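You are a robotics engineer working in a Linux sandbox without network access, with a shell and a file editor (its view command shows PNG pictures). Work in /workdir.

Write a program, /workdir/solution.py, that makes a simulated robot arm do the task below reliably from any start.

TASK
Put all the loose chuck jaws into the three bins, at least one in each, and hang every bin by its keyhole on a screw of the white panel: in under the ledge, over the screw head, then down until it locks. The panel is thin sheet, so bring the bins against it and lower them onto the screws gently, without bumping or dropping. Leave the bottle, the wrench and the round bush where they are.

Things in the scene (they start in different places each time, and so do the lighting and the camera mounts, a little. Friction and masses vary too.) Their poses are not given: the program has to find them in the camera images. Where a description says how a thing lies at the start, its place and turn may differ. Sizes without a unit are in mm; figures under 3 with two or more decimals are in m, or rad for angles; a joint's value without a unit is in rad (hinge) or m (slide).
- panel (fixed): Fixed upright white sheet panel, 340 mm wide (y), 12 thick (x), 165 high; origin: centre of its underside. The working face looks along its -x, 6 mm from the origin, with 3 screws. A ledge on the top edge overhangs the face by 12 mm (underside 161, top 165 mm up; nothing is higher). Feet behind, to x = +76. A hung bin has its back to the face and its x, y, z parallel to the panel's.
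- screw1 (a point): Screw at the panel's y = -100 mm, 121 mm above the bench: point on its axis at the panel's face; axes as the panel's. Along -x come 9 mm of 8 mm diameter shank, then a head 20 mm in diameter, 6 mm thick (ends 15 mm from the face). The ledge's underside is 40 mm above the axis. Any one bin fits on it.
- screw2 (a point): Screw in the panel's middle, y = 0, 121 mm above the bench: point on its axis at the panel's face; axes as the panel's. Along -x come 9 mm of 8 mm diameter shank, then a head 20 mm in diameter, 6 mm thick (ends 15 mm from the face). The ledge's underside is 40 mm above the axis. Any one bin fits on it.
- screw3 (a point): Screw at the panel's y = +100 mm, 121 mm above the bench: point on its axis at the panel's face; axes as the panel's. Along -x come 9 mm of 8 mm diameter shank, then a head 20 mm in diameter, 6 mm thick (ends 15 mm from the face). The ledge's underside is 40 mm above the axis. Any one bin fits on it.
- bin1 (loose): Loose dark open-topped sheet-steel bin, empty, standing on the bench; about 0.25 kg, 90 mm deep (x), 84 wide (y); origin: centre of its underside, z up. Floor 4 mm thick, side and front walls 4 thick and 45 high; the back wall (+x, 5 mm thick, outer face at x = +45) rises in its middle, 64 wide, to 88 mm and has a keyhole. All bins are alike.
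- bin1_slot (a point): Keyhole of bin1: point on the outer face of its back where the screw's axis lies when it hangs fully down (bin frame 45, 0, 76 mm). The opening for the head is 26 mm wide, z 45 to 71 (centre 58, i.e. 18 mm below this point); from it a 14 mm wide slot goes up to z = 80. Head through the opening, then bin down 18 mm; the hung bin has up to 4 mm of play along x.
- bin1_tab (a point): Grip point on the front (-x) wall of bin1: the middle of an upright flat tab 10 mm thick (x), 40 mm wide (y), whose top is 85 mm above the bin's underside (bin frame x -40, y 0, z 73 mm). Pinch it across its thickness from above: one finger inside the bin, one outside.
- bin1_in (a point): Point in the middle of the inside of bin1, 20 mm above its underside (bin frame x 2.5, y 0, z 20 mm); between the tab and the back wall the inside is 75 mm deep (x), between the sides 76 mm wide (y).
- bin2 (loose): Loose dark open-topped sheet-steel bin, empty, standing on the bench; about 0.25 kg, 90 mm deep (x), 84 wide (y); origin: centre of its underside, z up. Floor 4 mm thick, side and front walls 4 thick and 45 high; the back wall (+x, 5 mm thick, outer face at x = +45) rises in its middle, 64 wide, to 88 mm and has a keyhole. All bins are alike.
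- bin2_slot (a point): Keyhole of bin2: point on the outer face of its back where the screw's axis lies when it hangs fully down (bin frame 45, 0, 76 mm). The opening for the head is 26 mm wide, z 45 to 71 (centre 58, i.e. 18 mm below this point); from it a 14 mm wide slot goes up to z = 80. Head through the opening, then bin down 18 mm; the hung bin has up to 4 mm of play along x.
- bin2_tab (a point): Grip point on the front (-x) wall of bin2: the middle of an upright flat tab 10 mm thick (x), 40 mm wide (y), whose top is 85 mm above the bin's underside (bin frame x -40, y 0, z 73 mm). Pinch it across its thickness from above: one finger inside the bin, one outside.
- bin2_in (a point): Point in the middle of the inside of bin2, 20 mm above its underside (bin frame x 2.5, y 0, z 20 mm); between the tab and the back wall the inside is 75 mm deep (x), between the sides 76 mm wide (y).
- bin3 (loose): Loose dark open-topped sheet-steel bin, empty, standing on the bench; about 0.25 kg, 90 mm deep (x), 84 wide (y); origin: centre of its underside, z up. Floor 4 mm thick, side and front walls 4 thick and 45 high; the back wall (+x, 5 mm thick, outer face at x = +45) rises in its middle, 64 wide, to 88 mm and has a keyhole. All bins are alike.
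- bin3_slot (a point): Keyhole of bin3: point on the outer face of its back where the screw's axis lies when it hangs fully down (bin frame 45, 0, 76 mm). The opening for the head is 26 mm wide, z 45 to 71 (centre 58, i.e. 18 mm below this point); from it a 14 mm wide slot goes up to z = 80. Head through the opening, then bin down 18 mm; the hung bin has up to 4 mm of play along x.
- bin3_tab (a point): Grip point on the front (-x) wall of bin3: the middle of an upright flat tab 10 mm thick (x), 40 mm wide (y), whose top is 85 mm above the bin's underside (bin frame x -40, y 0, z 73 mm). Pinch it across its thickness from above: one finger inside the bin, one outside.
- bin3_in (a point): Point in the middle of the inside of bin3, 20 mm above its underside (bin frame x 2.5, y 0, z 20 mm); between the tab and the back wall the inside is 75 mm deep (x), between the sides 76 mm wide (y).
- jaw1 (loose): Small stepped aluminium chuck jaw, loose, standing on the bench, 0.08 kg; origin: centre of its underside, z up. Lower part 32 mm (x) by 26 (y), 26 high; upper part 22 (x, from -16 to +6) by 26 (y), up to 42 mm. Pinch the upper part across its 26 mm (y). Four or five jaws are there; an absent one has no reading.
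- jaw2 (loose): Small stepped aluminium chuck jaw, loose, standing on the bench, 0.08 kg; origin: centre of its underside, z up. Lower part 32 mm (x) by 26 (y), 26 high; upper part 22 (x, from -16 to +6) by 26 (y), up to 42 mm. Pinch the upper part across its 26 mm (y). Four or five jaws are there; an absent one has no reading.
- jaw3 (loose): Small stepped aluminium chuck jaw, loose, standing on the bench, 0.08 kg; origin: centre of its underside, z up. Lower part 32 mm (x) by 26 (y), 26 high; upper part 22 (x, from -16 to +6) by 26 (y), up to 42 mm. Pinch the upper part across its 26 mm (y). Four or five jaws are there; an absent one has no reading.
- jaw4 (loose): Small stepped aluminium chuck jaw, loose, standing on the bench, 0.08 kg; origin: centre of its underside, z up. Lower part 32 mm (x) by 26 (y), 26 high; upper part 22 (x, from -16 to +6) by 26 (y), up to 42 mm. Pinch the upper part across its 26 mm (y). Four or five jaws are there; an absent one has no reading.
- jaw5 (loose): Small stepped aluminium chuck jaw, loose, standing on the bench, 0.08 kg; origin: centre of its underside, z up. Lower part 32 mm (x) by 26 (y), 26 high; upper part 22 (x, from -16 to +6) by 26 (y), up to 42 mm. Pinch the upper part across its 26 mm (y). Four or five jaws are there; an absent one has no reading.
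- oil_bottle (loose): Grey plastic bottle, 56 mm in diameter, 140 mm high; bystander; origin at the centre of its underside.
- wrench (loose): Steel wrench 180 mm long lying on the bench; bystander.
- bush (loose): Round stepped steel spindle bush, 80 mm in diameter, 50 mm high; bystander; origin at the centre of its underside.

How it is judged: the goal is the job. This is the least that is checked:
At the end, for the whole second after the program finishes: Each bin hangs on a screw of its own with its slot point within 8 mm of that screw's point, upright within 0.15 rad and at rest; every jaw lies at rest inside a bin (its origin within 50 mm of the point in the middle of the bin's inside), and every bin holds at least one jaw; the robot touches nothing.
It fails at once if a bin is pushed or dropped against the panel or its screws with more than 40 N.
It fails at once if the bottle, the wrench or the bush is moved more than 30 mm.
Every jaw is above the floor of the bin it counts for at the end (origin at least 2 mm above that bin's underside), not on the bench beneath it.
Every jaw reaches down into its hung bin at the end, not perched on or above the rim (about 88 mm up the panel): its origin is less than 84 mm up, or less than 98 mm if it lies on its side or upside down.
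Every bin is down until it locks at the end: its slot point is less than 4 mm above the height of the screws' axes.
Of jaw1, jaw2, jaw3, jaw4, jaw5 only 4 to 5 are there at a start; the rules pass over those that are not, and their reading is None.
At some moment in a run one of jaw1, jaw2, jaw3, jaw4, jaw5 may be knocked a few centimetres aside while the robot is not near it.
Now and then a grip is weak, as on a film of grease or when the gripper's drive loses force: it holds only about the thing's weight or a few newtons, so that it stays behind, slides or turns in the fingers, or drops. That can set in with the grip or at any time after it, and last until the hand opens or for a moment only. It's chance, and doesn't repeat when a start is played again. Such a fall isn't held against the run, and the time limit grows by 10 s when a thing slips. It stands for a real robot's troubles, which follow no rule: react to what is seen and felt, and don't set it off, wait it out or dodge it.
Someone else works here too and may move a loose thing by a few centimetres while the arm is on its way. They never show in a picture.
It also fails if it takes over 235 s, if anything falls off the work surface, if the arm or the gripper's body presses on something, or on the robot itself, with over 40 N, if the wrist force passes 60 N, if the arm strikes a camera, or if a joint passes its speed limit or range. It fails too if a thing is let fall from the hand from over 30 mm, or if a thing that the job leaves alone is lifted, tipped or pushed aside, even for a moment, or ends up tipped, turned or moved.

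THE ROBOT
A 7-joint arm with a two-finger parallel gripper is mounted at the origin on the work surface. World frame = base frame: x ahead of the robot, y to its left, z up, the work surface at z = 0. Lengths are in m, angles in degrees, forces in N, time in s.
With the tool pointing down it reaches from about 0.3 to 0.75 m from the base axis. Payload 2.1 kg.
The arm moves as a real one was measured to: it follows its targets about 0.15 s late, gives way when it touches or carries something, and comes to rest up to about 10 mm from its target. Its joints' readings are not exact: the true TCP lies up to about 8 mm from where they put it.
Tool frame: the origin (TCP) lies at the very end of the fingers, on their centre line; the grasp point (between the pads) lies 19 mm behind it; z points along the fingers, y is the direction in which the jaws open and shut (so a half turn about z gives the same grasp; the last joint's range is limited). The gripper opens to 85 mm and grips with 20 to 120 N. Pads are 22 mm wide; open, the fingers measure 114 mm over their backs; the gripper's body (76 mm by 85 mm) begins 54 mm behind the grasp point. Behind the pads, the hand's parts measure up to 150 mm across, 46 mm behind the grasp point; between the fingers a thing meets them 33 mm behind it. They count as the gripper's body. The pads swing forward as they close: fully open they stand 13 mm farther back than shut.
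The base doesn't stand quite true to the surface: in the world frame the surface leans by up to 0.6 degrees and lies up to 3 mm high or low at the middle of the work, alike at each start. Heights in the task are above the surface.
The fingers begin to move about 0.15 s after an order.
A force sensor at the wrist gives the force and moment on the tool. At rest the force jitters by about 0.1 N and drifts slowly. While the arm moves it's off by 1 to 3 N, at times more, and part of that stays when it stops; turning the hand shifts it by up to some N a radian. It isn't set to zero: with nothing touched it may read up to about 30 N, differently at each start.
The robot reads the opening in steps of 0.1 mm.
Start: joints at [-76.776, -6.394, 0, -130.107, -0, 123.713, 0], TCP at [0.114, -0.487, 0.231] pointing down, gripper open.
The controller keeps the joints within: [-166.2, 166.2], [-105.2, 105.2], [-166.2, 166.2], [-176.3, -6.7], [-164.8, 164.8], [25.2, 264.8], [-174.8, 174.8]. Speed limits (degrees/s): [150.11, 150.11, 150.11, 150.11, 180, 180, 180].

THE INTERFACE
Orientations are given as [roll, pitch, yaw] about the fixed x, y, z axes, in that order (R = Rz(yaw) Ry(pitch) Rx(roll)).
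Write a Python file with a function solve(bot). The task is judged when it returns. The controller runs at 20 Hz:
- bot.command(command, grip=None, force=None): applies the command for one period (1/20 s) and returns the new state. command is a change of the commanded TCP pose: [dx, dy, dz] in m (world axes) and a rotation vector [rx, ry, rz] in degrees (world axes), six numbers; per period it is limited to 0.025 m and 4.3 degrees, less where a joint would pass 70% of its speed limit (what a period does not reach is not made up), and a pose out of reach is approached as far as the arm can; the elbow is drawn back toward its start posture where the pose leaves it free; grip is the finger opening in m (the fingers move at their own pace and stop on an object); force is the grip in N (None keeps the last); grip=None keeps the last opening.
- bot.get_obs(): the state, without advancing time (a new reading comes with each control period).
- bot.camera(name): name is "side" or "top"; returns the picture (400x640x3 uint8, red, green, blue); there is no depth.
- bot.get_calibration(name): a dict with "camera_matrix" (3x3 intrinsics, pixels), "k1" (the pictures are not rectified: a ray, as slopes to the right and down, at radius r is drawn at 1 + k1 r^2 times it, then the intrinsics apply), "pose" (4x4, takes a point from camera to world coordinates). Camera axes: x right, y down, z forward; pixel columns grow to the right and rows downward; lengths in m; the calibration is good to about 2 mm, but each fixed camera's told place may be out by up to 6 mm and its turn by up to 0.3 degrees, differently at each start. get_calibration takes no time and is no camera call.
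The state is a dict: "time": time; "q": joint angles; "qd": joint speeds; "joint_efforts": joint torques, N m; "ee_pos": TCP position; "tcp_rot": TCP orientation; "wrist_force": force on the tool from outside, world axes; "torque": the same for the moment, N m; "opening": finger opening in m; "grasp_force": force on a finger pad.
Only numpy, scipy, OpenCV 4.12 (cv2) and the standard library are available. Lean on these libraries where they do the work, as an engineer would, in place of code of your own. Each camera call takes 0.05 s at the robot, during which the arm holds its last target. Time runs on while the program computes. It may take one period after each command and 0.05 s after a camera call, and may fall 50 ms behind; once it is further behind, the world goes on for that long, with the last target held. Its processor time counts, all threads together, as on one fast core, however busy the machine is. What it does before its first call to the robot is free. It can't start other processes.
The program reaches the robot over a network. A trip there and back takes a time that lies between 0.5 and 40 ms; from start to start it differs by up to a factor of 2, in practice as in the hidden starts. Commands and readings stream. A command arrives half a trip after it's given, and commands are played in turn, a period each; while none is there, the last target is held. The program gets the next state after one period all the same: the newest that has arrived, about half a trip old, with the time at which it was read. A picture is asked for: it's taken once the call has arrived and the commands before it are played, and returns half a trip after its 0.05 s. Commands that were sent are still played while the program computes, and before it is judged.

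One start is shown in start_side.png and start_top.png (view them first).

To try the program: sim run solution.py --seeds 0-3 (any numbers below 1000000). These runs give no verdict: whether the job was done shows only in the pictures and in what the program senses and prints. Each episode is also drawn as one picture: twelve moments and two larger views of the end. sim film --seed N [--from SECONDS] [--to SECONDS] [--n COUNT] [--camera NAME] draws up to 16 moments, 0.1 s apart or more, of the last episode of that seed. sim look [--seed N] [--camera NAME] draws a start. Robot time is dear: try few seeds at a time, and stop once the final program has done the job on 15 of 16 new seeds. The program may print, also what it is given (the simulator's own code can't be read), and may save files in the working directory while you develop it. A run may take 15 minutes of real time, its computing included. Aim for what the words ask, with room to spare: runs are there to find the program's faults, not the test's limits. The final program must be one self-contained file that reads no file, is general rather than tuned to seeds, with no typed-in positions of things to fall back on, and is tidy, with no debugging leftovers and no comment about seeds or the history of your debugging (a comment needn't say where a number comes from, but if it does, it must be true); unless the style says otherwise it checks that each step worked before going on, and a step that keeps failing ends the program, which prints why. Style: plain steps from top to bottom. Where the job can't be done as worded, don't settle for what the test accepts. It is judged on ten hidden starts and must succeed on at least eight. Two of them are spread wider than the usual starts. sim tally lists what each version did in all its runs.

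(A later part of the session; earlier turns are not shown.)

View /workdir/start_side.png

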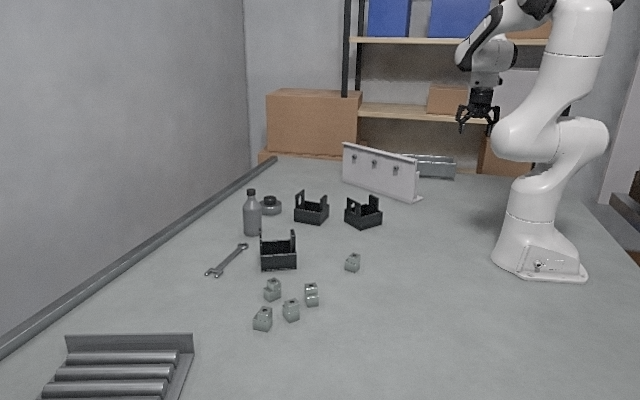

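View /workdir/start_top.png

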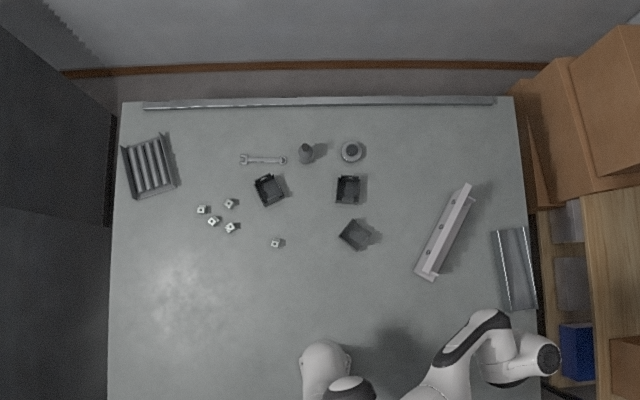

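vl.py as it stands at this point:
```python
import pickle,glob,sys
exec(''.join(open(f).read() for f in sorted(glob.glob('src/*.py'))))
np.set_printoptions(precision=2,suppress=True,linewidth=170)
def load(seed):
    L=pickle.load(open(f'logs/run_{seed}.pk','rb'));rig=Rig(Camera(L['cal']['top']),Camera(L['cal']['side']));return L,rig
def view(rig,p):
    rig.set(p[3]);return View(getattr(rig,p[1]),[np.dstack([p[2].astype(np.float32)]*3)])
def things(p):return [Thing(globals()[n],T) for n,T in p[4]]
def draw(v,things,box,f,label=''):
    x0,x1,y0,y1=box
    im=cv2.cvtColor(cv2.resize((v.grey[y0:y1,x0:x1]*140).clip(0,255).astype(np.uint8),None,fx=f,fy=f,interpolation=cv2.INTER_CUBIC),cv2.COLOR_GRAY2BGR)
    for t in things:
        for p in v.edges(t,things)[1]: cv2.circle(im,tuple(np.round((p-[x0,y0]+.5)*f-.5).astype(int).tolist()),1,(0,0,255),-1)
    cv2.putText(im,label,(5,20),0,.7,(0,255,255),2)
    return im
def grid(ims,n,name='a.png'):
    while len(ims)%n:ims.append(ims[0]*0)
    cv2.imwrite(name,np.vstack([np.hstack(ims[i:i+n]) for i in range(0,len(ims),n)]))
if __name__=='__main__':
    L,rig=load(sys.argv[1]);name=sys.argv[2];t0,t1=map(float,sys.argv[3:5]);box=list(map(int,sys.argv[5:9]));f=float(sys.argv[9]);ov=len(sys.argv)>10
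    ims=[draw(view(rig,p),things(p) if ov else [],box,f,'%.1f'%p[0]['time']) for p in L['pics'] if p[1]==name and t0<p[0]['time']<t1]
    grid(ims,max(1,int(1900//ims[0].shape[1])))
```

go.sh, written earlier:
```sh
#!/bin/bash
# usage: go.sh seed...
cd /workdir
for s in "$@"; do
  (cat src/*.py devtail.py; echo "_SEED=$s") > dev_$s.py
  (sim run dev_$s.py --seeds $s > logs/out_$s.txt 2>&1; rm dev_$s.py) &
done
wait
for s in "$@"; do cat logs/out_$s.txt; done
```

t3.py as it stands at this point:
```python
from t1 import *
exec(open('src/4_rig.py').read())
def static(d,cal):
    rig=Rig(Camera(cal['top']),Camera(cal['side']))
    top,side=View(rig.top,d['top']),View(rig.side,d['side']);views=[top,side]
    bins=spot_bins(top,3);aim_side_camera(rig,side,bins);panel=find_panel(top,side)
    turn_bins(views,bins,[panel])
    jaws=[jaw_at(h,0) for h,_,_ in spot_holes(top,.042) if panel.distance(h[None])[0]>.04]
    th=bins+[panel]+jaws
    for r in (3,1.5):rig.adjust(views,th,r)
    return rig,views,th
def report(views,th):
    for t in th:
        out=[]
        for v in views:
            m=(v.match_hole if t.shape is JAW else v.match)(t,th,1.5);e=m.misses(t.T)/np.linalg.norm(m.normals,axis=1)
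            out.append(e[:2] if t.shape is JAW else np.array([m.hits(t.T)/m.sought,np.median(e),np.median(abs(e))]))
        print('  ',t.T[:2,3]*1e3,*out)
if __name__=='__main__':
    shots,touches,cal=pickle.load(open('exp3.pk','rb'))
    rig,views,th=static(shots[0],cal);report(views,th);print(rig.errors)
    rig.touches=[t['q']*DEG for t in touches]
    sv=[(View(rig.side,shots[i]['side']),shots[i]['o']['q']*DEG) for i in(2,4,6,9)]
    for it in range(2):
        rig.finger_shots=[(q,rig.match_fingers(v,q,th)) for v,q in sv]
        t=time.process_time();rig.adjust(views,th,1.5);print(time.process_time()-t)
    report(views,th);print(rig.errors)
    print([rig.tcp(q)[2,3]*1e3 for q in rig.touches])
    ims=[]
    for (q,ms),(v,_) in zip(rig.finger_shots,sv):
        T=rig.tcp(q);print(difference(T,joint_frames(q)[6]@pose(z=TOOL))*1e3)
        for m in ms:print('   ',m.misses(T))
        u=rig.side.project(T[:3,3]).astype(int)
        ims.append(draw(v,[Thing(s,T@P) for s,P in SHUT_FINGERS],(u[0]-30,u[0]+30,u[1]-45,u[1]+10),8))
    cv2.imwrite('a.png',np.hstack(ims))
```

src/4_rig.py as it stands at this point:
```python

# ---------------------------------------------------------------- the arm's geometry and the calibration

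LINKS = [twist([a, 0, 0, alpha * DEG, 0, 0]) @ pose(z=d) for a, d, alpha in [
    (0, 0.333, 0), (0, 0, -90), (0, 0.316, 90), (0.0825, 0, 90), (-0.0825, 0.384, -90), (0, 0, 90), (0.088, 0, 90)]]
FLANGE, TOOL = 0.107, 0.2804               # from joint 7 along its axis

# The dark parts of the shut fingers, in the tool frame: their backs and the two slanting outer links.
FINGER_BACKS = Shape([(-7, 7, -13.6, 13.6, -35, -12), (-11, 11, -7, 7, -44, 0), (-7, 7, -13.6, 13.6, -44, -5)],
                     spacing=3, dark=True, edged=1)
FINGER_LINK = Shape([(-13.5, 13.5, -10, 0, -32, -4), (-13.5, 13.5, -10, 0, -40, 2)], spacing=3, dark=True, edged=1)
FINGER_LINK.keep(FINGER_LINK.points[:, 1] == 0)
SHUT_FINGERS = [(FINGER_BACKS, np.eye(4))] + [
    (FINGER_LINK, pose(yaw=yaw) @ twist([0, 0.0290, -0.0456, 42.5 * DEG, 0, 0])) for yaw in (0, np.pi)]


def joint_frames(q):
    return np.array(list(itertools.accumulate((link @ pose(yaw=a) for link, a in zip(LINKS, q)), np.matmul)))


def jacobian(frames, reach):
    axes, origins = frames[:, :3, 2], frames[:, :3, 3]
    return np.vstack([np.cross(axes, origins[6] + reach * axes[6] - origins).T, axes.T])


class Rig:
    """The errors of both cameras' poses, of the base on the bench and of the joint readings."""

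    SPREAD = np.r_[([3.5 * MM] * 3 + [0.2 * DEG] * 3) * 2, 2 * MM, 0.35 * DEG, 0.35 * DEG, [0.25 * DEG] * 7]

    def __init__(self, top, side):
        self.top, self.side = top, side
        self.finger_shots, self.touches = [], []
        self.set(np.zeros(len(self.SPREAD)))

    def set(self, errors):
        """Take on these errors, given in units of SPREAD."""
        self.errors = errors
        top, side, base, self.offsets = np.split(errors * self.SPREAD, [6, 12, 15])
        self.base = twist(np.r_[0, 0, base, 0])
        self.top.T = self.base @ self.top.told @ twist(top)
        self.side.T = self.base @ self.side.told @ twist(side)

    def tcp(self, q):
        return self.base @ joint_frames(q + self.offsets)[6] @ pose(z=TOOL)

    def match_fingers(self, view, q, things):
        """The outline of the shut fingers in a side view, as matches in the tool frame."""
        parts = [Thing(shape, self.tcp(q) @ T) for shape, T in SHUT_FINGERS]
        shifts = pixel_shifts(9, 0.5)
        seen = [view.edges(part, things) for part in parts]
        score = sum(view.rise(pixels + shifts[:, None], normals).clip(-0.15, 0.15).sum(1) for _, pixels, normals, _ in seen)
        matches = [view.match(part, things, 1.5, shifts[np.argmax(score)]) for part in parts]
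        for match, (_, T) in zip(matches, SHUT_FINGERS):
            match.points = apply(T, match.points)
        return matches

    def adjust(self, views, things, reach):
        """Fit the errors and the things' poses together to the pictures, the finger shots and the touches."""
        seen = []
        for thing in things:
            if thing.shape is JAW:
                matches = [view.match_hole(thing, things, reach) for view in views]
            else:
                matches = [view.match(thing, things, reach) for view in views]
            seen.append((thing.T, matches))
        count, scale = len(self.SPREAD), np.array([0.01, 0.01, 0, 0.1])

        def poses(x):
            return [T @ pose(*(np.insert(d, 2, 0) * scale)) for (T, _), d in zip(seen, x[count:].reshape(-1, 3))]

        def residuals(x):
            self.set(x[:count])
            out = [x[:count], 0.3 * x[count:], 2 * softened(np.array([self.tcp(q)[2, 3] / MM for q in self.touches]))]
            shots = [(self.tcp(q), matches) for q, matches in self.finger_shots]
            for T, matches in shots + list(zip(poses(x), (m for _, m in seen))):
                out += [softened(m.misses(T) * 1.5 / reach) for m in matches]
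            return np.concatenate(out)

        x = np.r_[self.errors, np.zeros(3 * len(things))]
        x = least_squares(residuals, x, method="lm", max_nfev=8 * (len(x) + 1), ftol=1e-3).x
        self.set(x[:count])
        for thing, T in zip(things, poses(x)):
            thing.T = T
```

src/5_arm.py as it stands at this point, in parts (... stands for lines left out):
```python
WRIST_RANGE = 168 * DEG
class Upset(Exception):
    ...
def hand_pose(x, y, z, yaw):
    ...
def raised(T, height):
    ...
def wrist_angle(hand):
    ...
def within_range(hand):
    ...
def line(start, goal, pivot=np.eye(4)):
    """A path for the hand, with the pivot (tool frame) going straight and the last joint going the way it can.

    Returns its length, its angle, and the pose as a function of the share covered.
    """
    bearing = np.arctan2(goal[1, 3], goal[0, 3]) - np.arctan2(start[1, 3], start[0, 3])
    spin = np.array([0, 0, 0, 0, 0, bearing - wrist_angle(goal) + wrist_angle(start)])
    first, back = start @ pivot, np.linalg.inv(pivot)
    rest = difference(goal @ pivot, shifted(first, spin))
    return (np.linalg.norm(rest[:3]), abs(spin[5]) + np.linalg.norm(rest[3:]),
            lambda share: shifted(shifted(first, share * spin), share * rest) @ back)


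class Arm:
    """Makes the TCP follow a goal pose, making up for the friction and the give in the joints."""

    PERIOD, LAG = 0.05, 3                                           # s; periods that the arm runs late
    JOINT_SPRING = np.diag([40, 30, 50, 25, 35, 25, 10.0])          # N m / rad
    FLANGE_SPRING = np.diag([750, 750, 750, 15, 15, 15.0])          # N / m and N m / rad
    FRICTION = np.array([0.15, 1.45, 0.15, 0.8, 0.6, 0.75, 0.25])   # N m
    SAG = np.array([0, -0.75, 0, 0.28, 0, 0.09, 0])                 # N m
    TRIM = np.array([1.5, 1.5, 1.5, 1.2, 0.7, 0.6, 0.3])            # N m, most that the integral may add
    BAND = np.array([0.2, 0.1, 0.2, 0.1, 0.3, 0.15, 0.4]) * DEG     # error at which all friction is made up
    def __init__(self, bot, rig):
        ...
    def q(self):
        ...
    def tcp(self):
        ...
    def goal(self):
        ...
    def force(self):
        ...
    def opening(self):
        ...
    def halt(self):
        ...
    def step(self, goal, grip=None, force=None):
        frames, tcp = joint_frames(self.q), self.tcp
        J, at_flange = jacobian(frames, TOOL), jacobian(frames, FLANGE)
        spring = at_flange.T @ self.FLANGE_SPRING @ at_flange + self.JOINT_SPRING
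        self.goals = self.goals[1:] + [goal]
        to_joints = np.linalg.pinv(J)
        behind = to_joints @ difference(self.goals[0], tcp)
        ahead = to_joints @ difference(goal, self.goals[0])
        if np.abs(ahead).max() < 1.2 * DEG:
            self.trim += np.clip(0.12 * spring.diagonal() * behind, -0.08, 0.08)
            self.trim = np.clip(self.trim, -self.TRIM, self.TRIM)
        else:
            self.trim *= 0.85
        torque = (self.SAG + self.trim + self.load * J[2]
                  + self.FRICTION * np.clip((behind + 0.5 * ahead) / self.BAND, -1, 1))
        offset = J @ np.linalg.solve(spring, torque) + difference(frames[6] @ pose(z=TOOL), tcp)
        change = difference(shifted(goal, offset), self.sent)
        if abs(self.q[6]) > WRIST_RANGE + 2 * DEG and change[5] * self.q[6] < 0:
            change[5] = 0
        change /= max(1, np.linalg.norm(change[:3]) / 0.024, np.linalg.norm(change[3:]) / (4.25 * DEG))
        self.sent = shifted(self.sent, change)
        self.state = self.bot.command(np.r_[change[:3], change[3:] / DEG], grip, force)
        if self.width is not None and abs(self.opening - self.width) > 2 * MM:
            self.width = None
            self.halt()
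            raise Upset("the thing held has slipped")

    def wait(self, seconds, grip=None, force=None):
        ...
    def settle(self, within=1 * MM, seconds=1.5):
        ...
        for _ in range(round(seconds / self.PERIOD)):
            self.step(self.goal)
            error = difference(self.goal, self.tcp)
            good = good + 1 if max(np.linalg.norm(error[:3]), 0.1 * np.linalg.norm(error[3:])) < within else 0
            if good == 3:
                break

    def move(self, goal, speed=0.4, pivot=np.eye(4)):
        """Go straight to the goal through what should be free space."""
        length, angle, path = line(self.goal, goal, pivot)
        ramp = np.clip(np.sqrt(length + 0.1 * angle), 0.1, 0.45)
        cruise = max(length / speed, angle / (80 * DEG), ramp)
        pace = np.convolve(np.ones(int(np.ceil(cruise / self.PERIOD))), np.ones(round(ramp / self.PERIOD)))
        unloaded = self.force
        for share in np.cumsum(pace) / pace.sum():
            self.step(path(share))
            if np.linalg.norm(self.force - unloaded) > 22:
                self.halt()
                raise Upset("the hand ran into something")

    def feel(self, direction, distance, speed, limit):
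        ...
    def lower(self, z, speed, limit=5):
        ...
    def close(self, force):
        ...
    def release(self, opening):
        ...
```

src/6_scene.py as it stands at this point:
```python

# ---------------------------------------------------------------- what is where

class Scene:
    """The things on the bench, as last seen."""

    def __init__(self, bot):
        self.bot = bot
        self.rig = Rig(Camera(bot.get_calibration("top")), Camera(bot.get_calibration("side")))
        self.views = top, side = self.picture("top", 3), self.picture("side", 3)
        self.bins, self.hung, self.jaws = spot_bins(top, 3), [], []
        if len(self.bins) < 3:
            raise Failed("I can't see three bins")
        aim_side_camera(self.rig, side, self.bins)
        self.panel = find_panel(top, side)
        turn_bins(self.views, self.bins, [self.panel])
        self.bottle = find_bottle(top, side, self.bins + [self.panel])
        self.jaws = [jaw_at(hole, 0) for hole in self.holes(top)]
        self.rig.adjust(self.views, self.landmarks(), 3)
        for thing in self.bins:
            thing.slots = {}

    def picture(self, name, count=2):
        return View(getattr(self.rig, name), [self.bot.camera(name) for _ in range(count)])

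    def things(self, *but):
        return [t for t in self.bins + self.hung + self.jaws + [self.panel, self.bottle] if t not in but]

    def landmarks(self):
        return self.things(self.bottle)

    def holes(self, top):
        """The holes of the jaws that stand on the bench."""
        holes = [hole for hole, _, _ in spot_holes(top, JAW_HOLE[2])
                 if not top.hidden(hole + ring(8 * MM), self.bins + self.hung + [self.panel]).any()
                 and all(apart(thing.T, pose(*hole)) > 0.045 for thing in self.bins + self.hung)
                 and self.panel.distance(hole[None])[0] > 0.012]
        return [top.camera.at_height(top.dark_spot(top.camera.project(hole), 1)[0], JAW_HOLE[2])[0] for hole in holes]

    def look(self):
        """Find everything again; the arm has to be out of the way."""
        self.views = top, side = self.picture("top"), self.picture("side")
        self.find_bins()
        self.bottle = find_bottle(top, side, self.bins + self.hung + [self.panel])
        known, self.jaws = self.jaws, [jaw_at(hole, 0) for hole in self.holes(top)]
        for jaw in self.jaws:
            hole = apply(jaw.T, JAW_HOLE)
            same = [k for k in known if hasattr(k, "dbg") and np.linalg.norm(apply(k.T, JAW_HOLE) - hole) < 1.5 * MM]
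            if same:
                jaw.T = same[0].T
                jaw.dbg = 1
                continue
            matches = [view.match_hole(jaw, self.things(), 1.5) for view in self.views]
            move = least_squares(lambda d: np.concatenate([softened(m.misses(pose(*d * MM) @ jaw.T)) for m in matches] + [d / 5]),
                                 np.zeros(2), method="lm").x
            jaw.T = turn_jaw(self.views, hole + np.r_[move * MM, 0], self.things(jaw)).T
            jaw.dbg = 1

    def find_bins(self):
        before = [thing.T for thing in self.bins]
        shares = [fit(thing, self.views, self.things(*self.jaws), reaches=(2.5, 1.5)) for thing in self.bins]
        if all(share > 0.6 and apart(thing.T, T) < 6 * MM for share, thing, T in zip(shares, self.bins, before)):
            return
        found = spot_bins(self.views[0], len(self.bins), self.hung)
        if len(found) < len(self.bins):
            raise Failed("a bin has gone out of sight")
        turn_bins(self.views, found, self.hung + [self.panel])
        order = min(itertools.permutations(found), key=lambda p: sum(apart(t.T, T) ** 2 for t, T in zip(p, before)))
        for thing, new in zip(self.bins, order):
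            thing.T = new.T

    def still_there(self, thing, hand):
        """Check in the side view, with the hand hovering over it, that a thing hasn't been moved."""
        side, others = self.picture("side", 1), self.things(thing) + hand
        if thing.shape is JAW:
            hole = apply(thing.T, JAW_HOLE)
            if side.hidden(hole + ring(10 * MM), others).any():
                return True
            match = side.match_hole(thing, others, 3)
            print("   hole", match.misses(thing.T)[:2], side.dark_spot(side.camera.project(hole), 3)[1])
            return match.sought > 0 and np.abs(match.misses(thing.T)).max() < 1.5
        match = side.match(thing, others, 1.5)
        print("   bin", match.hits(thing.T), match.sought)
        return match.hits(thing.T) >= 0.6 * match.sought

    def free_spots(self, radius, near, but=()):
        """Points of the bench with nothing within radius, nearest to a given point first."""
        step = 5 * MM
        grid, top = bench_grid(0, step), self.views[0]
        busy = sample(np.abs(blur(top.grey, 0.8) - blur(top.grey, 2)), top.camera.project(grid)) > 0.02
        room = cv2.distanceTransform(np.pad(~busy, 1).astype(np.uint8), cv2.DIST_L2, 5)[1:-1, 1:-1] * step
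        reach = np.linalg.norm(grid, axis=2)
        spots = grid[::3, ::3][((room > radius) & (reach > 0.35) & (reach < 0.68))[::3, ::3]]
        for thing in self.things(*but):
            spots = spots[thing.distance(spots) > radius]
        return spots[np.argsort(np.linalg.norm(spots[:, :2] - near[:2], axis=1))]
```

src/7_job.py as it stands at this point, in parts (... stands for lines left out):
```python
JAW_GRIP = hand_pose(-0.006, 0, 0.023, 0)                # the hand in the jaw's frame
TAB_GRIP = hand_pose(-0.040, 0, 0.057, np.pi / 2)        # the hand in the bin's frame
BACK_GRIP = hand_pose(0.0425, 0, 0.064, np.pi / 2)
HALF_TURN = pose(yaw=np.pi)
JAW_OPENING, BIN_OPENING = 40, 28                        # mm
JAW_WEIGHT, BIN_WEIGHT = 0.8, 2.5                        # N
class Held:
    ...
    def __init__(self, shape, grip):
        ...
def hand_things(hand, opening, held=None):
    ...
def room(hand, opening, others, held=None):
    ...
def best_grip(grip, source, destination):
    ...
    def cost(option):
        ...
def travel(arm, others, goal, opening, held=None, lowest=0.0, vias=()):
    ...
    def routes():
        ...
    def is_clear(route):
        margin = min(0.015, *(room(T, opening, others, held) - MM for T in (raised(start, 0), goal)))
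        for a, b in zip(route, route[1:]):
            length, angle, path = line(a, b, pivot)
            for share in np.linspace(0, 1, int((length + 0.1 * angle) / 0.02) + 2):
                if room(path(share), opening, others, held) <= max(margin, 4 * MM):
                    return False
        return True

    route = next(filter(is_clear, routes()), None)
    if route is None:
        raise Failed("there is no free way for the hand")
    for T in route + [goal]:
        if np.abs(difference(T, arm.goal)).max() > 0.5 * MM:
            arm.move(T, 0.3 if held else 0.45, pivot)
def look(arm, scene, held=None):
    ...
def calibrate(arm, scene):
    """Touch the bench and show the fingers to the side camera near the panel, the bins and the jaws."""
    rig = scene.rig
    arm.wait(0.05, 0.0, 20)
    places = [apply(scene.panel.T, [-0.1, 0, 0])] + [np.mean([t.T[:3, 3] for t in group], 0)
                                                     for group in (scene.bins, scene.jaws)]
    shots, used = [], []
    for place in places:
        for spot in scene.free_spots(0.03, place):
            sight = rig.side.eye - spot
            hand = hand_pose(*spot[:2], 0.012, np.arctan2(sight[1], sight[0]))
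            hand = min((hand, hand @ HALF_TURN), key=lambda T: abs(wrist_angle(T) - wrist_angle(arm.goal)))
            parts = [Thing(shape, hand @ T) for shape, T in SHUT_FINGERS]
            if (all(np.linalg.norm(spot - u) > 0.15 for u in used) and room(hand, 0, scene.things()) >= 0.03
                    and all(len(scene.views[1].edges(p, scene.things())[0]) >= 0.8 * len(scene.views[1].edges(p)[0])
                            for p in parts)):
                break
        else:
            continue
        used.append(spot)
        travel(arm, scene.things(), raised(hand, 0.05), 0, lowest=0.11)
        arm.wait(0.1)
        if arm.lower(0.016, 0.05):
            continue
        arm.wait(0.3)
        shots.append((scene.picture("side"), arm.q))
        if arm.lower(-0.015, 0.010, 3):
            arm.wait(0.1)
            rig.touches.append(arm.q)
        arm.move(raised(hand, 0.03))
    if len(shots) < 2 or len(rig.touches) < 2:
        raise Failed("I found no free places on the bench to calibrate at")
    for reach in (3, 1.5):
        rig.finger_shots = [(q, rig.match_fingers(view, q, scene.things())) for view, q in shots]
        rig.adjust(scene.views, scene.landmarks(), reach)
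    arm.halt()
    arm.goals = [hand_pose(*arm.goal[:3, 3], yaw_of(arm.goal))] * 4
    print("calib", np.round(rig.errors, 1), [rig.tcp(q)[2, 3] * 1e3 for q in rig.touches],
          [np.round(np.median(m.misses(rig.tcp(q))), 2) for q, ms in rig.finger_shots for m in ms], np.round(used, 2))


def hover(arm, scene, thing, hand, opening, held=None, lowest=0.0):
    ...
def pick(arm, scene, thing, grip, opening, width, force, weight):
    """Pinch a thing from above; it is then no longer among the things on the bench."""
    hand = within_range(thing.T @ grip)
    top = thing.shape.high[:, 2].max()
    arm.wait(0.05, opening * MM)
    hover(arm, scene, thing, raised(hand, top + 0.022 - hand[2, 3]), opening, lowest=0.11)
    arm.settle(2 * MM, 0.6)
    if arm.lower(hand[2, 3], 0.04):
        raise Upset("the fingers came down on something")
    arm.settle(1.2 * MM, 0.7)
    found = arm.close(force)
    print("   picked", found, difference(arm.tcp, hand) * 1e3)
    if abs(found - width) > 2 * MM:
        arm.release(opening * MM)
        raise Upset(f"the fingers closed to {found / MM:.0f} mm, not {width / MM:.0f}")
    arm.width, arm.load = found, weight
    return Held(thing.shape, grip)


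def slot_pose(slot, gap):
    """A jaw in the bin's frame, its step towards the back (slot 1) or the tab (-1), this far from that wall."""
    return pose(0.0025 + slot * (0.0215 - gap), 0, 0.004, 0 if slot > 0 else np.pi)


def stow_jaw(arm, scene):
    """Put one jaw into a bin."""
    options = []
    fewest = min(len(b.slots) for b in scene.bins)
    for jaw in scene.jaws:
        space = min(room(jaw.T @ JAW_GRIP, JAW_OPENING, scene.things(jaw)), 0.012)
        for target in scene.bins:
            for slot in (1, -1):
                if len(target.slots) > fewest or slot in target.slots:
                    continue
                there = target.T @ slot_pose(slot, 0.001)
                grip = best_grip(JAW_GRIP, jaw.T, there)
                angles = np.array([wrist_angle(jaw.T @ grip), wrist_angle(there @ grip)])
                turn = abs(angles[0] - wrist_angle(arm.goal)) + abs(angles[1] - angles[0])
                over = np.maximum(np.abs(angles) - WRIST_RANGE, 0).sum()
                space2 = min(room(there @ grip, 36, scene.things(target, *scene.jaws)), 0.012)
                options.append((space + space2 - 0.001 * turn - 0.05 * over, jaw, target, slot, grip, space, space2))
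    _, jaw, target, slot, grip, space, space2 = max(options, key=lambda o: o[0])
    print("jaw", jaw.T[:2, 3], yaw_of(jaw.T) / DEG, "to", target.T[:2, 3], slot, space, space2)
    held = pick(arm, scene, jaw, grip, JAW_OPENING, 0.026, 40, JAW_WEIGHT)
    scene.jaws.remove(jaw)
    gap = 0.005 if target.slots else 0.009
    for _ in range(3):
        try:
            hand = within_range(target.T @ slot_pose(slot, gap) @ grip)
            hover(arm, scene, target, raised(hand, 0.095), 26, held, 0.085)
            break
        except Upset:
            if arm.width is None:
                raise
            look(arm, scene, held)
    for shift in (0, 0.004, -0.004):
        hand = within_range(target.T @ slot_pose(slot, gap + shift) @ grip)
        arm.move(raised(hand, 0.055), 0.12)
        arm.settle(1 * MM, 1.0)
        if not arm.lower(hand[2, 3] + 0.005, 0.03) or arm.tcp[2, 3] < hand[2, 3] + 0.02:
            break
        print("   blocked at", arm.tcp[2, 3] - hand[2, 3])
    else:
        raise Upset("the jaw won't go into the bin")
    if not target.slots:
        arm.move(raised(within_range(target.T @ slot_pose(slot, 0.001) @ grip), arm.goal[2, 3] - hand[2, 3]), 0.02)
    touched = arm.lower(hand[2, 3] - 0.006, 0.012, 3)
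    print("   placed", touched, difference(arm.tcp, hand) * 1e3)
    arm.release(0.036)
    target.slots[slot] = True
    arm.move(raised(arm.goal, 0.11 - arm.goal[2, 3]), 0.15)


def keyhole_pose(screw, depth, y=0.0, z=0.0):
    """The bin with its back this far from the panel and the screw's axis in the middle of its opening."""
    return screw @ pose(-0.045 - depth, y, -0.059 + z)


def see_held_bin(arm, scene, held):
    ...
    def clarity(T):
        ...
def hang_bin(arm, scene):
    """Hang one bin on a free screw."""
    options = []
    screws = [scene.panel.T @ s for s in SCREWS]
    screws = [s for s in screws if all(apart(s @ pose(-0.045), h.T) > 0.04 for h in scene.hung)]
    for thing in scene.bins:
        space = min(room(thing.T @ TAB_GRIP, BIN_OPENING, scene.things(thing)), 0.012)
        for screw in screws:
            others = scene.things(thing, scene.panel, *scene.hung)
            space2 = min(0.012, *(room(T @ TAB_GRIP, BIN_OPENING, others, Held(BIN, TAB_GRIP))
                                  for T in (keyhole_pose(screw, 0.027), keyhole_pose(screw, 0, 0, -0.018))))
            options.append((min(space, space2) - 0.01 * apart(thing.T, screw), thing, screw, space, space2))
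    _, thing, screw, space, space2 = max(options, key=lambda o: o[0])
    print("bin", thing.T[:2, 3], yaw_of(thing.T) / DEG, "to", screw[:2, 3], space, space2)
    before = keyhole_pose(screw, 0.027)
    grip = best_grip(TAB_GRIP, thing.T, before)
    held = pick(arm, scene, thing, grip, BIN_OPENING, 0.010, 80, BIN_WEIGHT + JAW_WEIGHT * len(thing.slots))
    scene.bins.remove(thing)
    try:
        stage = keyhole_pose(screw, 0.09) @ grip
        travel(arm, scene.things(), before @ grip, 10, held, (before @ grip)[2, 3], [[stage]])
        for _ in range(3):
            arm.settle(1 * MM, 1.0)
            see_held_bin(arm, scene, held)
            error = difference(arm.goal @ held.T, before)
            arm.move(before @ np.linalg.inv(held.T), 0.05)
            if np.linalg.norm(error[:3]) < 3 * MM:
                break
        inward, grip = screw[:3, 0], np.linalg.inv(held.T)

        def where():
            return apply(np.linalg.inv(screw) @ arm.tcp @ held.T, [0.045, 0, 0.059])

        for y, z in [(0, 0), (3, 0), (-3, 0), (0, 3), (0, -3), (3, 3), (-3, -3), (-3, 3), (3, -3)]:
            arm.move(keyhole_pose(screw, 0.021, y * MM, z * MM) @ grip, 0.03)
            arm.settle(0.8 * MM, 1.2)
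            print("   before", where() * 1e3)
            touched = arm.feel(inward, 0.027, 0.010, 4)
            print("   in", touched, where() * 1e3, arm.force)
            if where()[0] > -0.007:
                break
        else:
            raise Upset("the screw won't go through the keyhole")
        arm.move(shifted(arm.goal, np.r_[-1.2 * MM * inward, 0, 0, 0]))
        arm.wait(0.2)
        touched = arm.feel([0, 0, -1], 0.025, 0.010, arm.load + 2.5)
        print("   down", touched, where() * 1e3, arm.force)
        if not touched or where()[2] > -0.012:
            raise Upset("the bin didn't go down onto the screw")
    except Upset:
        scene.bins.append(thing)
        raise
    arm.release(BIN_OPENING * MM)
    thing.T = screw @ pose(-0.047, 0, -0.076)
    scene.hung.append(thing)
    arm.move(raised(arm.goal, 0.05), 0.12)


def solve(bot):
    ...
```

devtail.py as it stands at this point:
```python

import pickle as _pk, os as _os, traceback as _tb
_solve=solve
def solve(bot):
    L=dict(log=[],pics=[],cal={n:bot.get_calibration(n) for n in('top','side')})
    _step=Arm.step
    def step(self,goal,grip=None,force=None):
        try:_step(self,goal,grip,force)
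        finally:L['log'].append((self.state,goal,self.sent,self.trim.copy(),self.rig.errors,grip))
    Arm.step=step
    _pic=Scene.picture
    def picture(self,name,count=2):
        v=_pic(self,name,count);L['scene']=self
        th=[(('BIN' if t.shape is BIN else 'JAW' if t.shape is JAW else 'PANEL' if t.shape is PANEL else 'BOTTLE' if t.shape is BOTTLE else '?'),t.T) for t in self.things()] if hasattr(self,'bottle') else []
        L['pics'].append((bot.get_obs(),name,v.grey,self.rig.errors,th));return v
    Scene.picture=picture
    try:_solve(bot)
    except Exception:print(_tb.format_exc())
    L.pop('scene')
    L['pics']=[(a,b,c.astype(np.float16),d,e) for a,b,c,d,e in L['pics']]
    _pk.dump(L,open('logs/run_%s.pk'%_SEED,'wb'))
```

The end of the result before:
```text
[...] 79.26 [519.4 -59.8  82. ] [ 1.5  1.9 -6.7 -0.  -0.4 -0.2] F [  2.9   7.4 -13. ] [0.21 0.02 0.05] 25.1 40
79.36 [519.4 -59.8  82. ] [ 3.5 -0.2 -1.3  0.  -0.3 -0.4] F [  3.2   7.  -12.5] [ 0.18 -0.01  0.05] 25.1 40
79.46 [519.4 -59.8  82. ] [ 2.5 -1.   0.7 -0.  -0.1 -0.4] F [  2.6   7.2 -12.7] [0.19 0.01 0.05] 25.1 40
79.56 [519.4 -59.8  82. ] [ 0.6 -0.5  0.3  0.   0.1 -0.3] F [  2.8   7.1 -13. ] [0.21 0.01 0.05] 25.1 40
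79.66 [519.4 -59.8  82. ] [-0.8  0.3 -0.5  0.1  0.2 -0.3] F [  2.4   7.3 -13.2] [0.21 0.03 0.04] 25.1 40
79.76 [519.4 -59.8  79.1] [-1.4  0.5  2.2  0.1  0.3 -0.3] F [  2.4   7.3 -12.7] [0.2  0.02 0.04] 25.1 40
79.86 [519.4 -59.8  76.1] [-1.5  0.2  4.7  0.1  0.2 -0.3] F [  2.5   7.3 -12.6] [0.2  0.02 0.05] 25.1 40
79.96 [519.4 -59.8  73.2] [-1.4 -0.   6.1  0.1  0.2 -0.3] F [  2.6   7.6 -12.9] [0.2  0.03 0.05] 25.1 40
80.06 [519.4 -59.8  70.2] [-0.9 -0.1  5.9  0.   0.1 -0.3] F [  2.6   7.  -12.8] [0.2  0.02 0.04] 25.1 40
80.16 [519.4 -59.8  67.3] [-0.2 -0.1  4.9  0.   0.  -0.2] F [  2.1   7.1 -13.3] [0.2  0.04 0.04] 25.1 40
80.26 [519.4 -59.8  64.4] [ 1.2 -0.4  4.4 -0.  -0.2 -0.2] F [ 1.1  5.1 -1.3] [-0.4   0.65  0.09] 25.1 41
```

```bash
cd /workdir; cat > id.py <<'E'
from vl import *
L,rig=load(sys.argv[1]);G=L['log']
t=np.array([g[0]['time'] for g in G]);Q=np.array([g[0]['q'] for g in G])*DEG;V=np.array([g[0]['qd'] for g in G])*DEG
A=np.gradient(V,t,axis=0)
mass=[4.97,.65,3.2,3.6,1.2,1.7,.74+1.2];com=[[0,0,-.05],[0,-.03,0],[.03,.04,-.07],[-.05,.1,.03],[-.01,.04,-.04],[.06,-.01,-.01],[0,0,.13]]
rows={}
for n in(0,1,2):
  R=[]
  for i in range(3,len(G)-2):
    if abs(t[i+1]-t[i-3]-.2)>.02 or abs(G[i][0]['grasp_force'])>0 and 0: continue
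    F=joint_frames(Q[i]);J=jacobian(F,TOOL);Jf=jacobian(F,FLANGE)
    K=Jf.T@Arm.FLANGE_SPRING@Jf+Arm.JOINT_SPRING;D=Jf.T@np.diag([37]*3+[2]*3)@Jf;Dq=np.diag([4,6,5,5,3,2,1.])
    M=np.zeros((7,7))
    for k in range(7):
        p=apply(F[k],com[k]);Jv=np.cross(F[:k+1,:3,2],p-F[:k+1,:3,3]).T;M[:k+1,:k+1]+=mass[k]*Jv.T@Jv
    tau=K@np.linalg.pinv(J)@difference(G[i-n][2],F[6]@pose(z=TOOL))
    R.append(np.c_[tau,D@V[i],Dq@V[i],M@A[i],np.sign(V[i]),np.ones(7),V[i],K@V[i]])
  R=np.array(R)
  for j in(1,3,4,5,6):
    r=R[abs(R[:,j,6])>1.5*DEG,j];x=np.linalg.lstsq(r[:,1:6],r[:,0],rcond=None)[0];print(n,j+1,x,np.std(r[:,1:6]@x-r[:,0]).round(3),end='  |')
    c=[7,3,4,5];x=np.linalg.lstsq(r[:,c],r[:,0],rcond=None)[0];print(np.round(x*[10,1,1,1],2),np.std(r[:,c]@x-r[:,0]).round(3),end='|')
    c=[7,1,2,3,4,5];x=np.linalg.lstsq(r[:,c],r[:,0],rcond=None)[0];print(np.round(x*[10,1,1,1,1,1],2),np.std(r[:,c]@x-r[:,0]).round(3))
E
python3 id.py 0
```

```text
0 2 [ 1.74  1.39  1.93  2.09 -0.73] 1.912  |[ 1.29  1.9   2.38 -0.76] 2.459|[ 1.46 -1.2   0.66  1.92  2.07 -0.71] 1.906
0 4 [ 1.85  1.96  1.18  0.26 -0.6 ] 1.833  |[ 1.39  0.92  1.32 -0.53] 2.756|[-3.28  8.38  3.65  1.11  0.28 -0.56] 1.786
0 5 [ 1.43  2.66  5.02  0.58 -0.03] 0.443  |[ 1.71  1.97  0.67 -0.07] 0.498|[ 0.69  0.98  1.48  4.19  0.65 -0.04] 0.421
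0 6 [2.12 2.   0.62 0.77 0.27] 0.358  |[1.22 0.87 1.05 0.2 ] 0.429|[-0.23  2.57  2.29  0.57  0.77  0.28] 0.357
0 7 [ 1.55  1.8  -0.    0.36  0.09] 0.287  |[ 2.   -0.    0.33  0.08] 0.292|[ 1.89  0.14 -0.08  0.    0.36  0.09] 0.287
1 2 [ 1.29  1.11  1.38  1.79 -0.68] 1.158  |[ 0.99  1.36  2.04 -0.71] 1.721|[ 0.43  0.42  0.89  1.38  1.78 -0.68] 1.157
1 4 [ 1.24  1.48  0.65  0.67 -0.25] 1.252  |[ 0.99  0.44  1.49 -0.19] 2.039|[-1.91  5.04  2.47  0.61  0.67 -0.23] 1.229
1 5 [ 1.17  1.84  2.76  0.65 -0.04] 0.344  |[ 1.27  0.13  0.69 -0.07] 0.444|[ 0.2   1.04  1.5   2.52  0.67 -0.04] 0.342
1 6 [1.38 1.34 0.55 0.87 0.23] 0.16  |[0.8  0.72 1.06 0.17] 0.23|[-0.16  1.7   1.55  0.52  0.86  0.23] 0.159
1 7 [ 1.16  1.44 -0.    0.34  0.06] 0.113  |[ 1.52 -0.    0.33  0.06] 0.115|[ 1.47  0.06 -0.03  0.    0.34  0.06] 0.113
2 2 [ 0.69  0.85  0.91  1.51 -0.66] 0.946  |[ 0.64  0.89  1.72 -0.69] 1.45|[-0.37  1.43  1.03  0.91  1.51 -0.66] 0.945
2 4 [ 0.5   1.08  0.25  0.86 -0.01] 1.005  |[0.55 0.08 1.53 0.05] 1.645|[-1.18  2.85  1.69  0.23  0.87  0.01] 0.994
2 5 [ 0.87  1.02  1.05  0.7  -0.04] 0.308  |[ 0.81 -1.07  0.68 -0.07] 0.421|[-0.3   1.07  1.53  1.4   0.67 -0.04] 0.303
2 6 [0.52 0.72 0.46 0.89 0.2 ] 0.128  |[0.35 0.54 1.05 0.16] 0.184|[-0.42  1.34  1.25  0.38  0.88  0.2 ] 0.121
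2 7 [ 0.77  1.03 -0.    0.32  0.05] 0.071  |[ 1.03 -0.    0.32  0.05] 0.071|[1.03 0.   0.01 0.   0.32 0.05] 0.071
```

```bash
cd /workdir; cat > ed.py <<'E'
def sub(f,*pairs):
    s=open(f).read()
    for a,b in pairs:
        assert a in s,(f,a)
        s=s.replace(a,b)
    open(f,'w').write(s)
def between(f,a,b,new):
    s=open(f).read();i=s.index(a);j=s.index(b,i) if b else len(s)
    open(f,'w').write(s[:i]+new+s[j:])
E
python3 - <<'E'
from ed import *
sub('src/4_rig.py',("0.0290, -0.0456","0.0290, -0.0474"))
sub('src/5_arm.py',
("    FRICTION =",'''    JOINT_DAMPER = np.diag([4, 6, 5, 5, 3, 2, 1.0])                 # N m s / rad
    FLANGE_DAMPER = np.diag([37, 37, 37, 2, 2, 2.0])                # N s / m and N m s / rad
    MOVING_MASS = np.diag([4, 4, 4, 0, 0, 0.0])                     # kg, as if at the flange
    FRICTION ='''),
('''        if np.abs(ahead).max() < 1.2 * DEG:''','''        speed, speed_before = (to_joints @ difference(*self.goals[i:i - 2:-1]) / self.PERIOD for i in (-1, -2))
        drive = (0.9 * (at_flange.T @ self.FLANGE_DAMPER @ at_flange + self.JOINT_DAMPER) @ speed
                 + at_flange.T @ self.MOVING_MASS @ at_flange @ (speed - speed_before) / self.PERIOD)
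        if np.abs(ahead).max() < 1.2 * DEG:'''),
("(self.SAG + self.trim +","(self.SAG + self.trim + drive +"),
("    def move(self, goal, speed=0.4,","    def move(self, goal, speed=0.38,"),("angle / (80 * DEG)","angle / (78 * DEG)"))
sub('src/6_scene.py',
('''        for thing in self.bins:
            thing.slots = {}
''',''),
('''        self.find_bins()
''','''        self.find_bins()
        for thing in self.bins:
            thing.contents = contents(top, thing)
'''))
open('src/3_find.py','a').write('''
def contents(top, thing):
    """The points (x, y in the bin's frame, one per square mm) where something bright lies in a bin."""
    points = np.mgrid[-33:38, -35:36, 46:47].reshape(3, -1).T * MM
    grey = sample(top.grey, top.camera.project(apply(thing.T, points)))
    bench = np.median(sample(top.grey, top.camera.project(apply(thing.T, ring(0.075, 24)))))
    bright = (grey > 0.85 * bench).reshape(71, 71).astype(np.uint8)
    bright = cv2.morphologyEx(bright, cv2.MORPH_OPEN, np.ones((7, 7)), borderValue=0)
    return points[bright.ravel() > 0, :2]

''')
between('src/7_job.py','def stow_jaw','def keyhole_pose','''def free_length(thing, slot):
    """Free length of floor in a bin, from its back (slot 1) or from its tab (-1)."""
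    return 0.0375 - np.max(slot * (thing.contents[:, 0] - 0.0025), initial=-0.0375)


def stow_jaw(arm, scene):
    """Put one jaw into a bin."""
    options = []
    empty = [b for b in scene.bins if len(b.contents) < 150]
    for jaw in scene.jaws:
        space = min(room(jaw.T @ JAW_GRIP, JAW_OPENING, scene.things(jaw)), 0.012)
        for target in empty if len(scene.jaws) <= len(empty) else scene.bins:
            for slot in (1, -1):
                if free_length(target, slot) < 0.037:
                    continue
                there = target.T @ slot_pose(slot, 0.001)
                grip = best_grip(JAW_GRIP, jaw.T, there)
                angles = np.array([wrist_angle(jaw.T @ grip), wrist_angle(there @ grip)])
                turn = abs(angles[0] - wrist_angle(arm.goal)) + abs(angles[1] - angles[0])
                over = np.maximum(np.abs(angles) - WRIST_RANGE, 0).sum()
                space2 = min(room(there @ grip, 36, scene.things(target, *scene.jaws)), 0.012)
                options.append((space + space2 - 0.001 * turn - 0.05 * over - 0.005 * (target in empty), jaw, target, slot, grip, space, space2))
    _, jaw, target, slot, grip, space, space2 = max(options, key=lambda o: o[0])
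    print("jaw", jaw.T[:2, 3], yaw_of(jaw.T) / DEG, "to", target.T[:2, 3], slot, space, space2, [(len(b.contents), round(free_length(b, 1) * 1e3), round(free_length(b, -1) * 1e3)) for b in scene.bins])
    held = pick(arm, scene, jaw, grip, JAW_OPENING, 0.026, 40, JAW_WEIGHT)
    scene.jaws.remove(jaw)
    gap = 0.009 if target in empty else (free_length(target, slot) - 0.031) / 2
    for _ in range(3):
        try:
            hand = within_range(target.T @ slot_pose(slot, gap) @ grip)
            hover(arm, scene, target, raised(hand, 0.095), 26, held, 0.085)
            break
        except Upset:
            if arm.width is None:
                raise
            look(arm, scene, held)
    for shift in (0, -0.004, 0.004):
        hand = within_range(target.T @ slot_pose(slot, gap + shift) @ grip)
        arm.move(raised(hand, 0.052), 0.12)
        arm.settle(1 * MM, 1.0)
        if not arm.lower(hand[2, 3] + 0.005, 0.03) or arm.tcp[2, 3] < hand[2, 3] + 0.02:
            break
        print("   blocked at", arm.tcp[2, 3] - hand[2, 3])
        arm.move(raised(hand, 0.052))
    else:
        raise Upset("the jaw won't go into the bin")
    if target in empty:
        arm.move(raised(within_range(target.T @ slot_pose(slot, 0.001) @ grip), arm.goal[2, 3] - hand[2, 3]), 0.02)
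    touched = arm.lower(hand[2, 3] - 0.006, 0.012, 3)
    print("   placed", touched, difference(arm.tcp, hand) * 1e3)
    scene.rig.releases.append((arm.state["time"], arm.q))
    arm.release(0.036)
    arm.move(raised(arm.goal, 0.11 - arm.goal[2, 3]), 0.15)


''')
sub('src/7_job.py',("JAW_WEIGHT * len(thing.slots)","JAW_WEIGHT * (1 + (len(thing.contents) > 900))"),
('''top + 0.022 - hand[2, 3]), opening, lowest=0.11)
''','''top + 0.035 - hand[2, 3]), opening, lowest=0.11)
    arm.move(raised(hand, top + 0.010 - hand[2, 3]), 0.12)
'''),("0.3 if held else 0.45","0.3 if held else 0.38"),
("[rig.tcp(q)[2, 3] * 1e3 for q in rig.touches],","np.array([rig.tcp(q)[2, 3] * 1e3 for q in rig.touches]),"),
("[np.round(np.median(m.misses(rig.tcp(q))), 2) for q, ms in rig.finger_shots for m in ms], np.round(used, 2))","np.array([np.median(m.misses(rig.tcp(q))) for q, ms in rig.finger_shots for m in ms]), np.array(used)[:, :2].ravel())"))
sub('src/4_rig.py',("self.finger_shots, self.touches = [], []","self.finger_shots, self.touches, self.releases = [], [], []"))
sub('devtail.py',("    L.pop('scene')\n","    sc=L.pop('scene');L['touches']=sc.rig.touches;L['releases']=getattr(sc.rig,'releases',[]);L['shots']=[q for q,_ in sc.rig.finger_shots]\n"))
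E
./go.sh 0 3
```

```text
seed 0: ran (140.33 s, 4.88 s of it while the program computed)
  peaks (forces smoothed over 0.04 s; joint_speed as a share of its limit): {'wrist_N': 9.97, 'joint_speed': 0.6}; upsets: ['jaw1 knocked at 41.4 s']
  printed:
    2.1083 seen 4
    calib [ 0.2  0.3 -0.6 -0.9  0.1 -0.2 -0.1 -0.7 -1.5  0.8 -0.   1.5 -0.1 -0.2 -0.6 -0.2  1.6 -0.2 -1.   0.1 -0.  -0. ] [-0.08  0.2   0.07] [-0.05 -0.1   0.11 -0.06  0.09 -0.01 -0.02  0.17  0.02] [ 0.48 -0.25  0.66  0.05  0.46  0.33]
    21.9 jaw [0.32 0.38] 133.0 to [0.65 0.21] 1 0.012 0.012 [(0, 75, 75), (0, 75, 75), (0, 75, 75)]
       hole [0.02 0.3 ] 0.4271034896373749
       picked 0.025137000000000003 [ 0.43  0.18  0.77  0.65 -2.08  0.58]
    26.8 UPSET the thing held has slipped
    30.0 jaw [0.42 0.2 ] 113.0 to [0.65 0.21] 1 0.012 0.012 [(0, 75, 75), (0, 75, 75), (0, 75, 75)]
       hole [0.07 0.08] 0.39902448654174805
       picked 0.025137000000000003 [ 0.37  0.24  0.81  1.51 -1.09 -1.23]
       bin 144 150
       placed True [-4.56  6.12  1.09  6.25 -1.72 -3.11]
    44.5 jaw [0.6  0.35] -174.0 to [ 0.51 -0.05] -1 0.012 0.012 [(420, 10, 43), (0, 75, 75), (0, 75, 75)]
       hole [-0.01  0.08] 0.35891422629356384
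       picked 0.02527 [ 0.87 -0.02  0.83  0.83 -2.54 -2.9 ]
       bin 130 130
       placed True [-4.89  5.41 -0.1   0.58 -3.11 -1.39]
    59.9 jaw [0.47 0.43] 59.99999999999999 to [ 0.51 -0.05] 1 0.012 0.012 [(421, 10, 43), (419, 42, 11), (0, 75, 75)]
       hole [0.03 0.29] 0.38319358229637146
       picked 0.025137000000000003 [ 0.2   0.51  0.84  1.97  0.02 -2.39]
       bin 131 131
       blocked at 0.04135132008528139
       placed True [ 1.83 -0.13  0.1   0.16 -4.08  0.84]
    76.4 bin [ 0.51 -0.05] -43.58543262056536 to [ 0.33 -0.3 ] 0.012 0.012
       bin 139 139
       picked 0.008645 [ 0.71  0.32  0.42  2.49 -2.42 -0.53]
       held 0.8323699421965318 [ 0.78 -1.09 -2.19 -1.28  1.06  0.2 ]
       before [-20.81   0.33   0.34]
       in False [ 2.62 -0.33  0.01] [  3.8   10.11 -15.52]
       down True [  2.33   0.55 -19.31] [ 3.98 13.11 -9.16]
    92.8 bin [0.55 0.11] -118.73222808338264 to [ 0.41 -0.35] 0.012 0.012
       bin 194 194
       picked 0.008645 [ 0.67  0.59  0.4   2.45 -1.25  0.43]
       held 0.7251908396946565 [-0.11  1.73 -2.91 -0.09  0.58 -0.16]
       held 0.8560606060606061 [ 0.68 -0.24  0.41 -0.91  0.98  0.31]
       before [-20.91   0.25   0.32]
       in False [ 2.97 -0.41 -0.35] [  3.67   8.9  -14.47]
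       down True [  2.44   1.47 -19.95] [ 3.75 11.63 -7.58]
    111.2 bin [0.65 0.21] 135.46639787284747 to [ 0.49 -0.41] 0.012 0.012
       bin 162 164
       picked 0.008645 [ 0.25 -0.44  0.19 -0.9  -1.04 -0.93]
    117.0 UPSET the thing held has slipped
    120.1 bin [0.65 0.21] 136.10736766749218 to [ 0.49 -0.41] 0.012 0.012
       bin 166 169
       picked 0.008645 [ 0.28 -0.77  0.29 -1.85 -1.54  0.24]
       held 0.9846153846153847 [ 0.29  2.17 -1.84 -0.37  1.    0.07]
       before [-21.49  -0.69   0.17]
       in False [ 2.81 -0.26 -0.29] [  3.65   8.98 -15.37]
       down True [  2.72   1.17 -18.87] [ 3.   11.1  -9.28]
seed 0 drawn, picture: /workdir/pics/film_20_0.png
1 run
seed 3: ran (141.57 s, 5.31 s of it while the program computed)
  peaks (forces smoothed over 0.04 s; joint_speed as a share of its limit): {'wrist_N': 13.32, 'joint_speed': 0.67}; upsets: ['bin1 was moved 25 mm at 9.2 s', 'jaw5 knocked at 36.9 s']
  printed:
    2.15 seen 5
    calib [-0.2 -0.  -0.7  0.3 -1.1  0.3  0.2 -0.4  0.3 -1.1 -0.7  0.8 -0.3 -0.1 -0.4 -0.3  1.4 -0.4 -0.5  0.1  0.2  0. ] [-0.16 -0.02  0.32] [-0.02  0.03  0.09  0.06 -0.12  0.01  0.05  0.03  0.04] [ 0.33 -0.22  0.46  0.11  0.45  0.29]
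    22.3 jaw [0.47 0.37] -3.0 to [ 0.44 -0.11] 1 0.012 0.012 [(0, 75, 75), (0, 75, 75), (0, 75, 75)]
       hole [-0.08  0.05] 0.30786842107772827
       picked 0.025137000000000003 [ 0.57  0.06  1.02  0.24 -0.85  0.36]
       bin 186 187
       placed True [ 3.48 -7.27 -0.24  0.99 -0.83 -0.22]
    38.2 jaw [0.53 0.31] -6.999999999999985 to [ 0.44 -0.11] 1 0.012 0.012 [(594, 43, 3), (0, 75, 75), (0, 75, 75)]
       hole [0.01 0.13] 0.3157455027103424
       picked 0.025137000000000003 [ 0.71  0.26  1.1  -0.77 -1.83 -0.72]
       bin 185 186
       blocked at 0.025424057257941748
       placed True [ 1.41 -0.39 -0.15 -0.9  -2.55 -1.54]
    55.1 jaw [0.49 0.18] -160.00000000000003 to [ 0.63 -0.07] 1 0.012 0.012 [(1201, 9, 2), (0, 75, 75), (0, 75, 75)]
       hole [-0.18  0.18] 0.22961199283599854
       picked 0.025137000000000003 [ 0.84 -0.13  0.84 -1.18 -2.91  2.42]
       bin 156 175
       placed True [-6.46 -0.37  0.72 -1.33 -3.08  0.33]
    70.0 jaw [0.6  0.39] -96.99999999999999 to [ 0.63 -0.07] -1 0.012 0.012 [(1217, 9, 2), (611, 9, 39), (0, 75, 75)]
       hole [-0.14  0.11] 0.3828960657119751
       picked 0.025004000000000002 [ 0.34  0.78  0.96  1.93 -0.7  -2.24]
       bin 161 176
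       placed True [-0.35 -0.06 -0.23  0.03 -0.37 -1.25]
    85.1 jaw [0.61 0.3 ] 3.0 to [0.63 0.19] 1 0.0 0.012 [(1219, 9, 2), (1037, 13, 11), (0, 75, 75)]
       hole [-0.04 -0.05] 0.24181398749351501
       picked 0.025137000000000003 [ 0.98 -0.72  0.99 -2.24 -2.47 -0.45]
       bin 175 179
       placed True [ 3.    7.31  0.19 -1.33  0.26  2.75]
    100.4 bin [ 0.44 -0.11] -67.18669798969742 to [ 0.44 -0.32] 0.012 0.012
       bin 182 183
       picked 0.008645 [ 0.42 -0.16  0.39 -0.72 -1.56  0.01]
       held 0.8584905660377359 [ 0.32  0.44 -2.49 -0.18  1.35  0.59]
       before [-21.03  -0.14  -0.35]
       in False [5.36 0.32 0.61] [ 3.3   0.33 -3.91]
       down True [  4.87   1.81 -19.98] [1.34 2.51 3.41]
    116.5 bin [ 0.63 -0.07] -177.85679953417883 to [ 0.54 -0.32] 0.012 0.012
       bin 169 178
       picked 0.008645 [-0.23 -0.12 -0.26  0.08 -0.18 -2.99]
    121.9 UPSET the thing held has slipped
    125.1 bin [ 0.63 -0.07] -176.79067324755968 to [ 0.54 -0.32] 0.012 0.012
       bin 160 171
       picked 0.008645 [ 0.72 -0.26  0.53 -0.56 -1.95  0.44]
       held 0.7476635514018691 [-0.21  6.72 -2.14  0.1   1.28  0.12]
       held 0.7757009345794392 [ 0.17 -0.66 -0.25 -0.15  0.73  0.41]
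       before [-20.35  -0.28   0.26]
       in False [5.83 0.66 0.89] [ 2.74  0.23 -3.45]
       down False [  5.22   1.8  -20.18] [1.56 1.18 1.88]
    140.2 UPSET the bin didn't go down onto the screw
seed 3 drawn, picture: /workdir/pics/film_19_3.png
1 run
```

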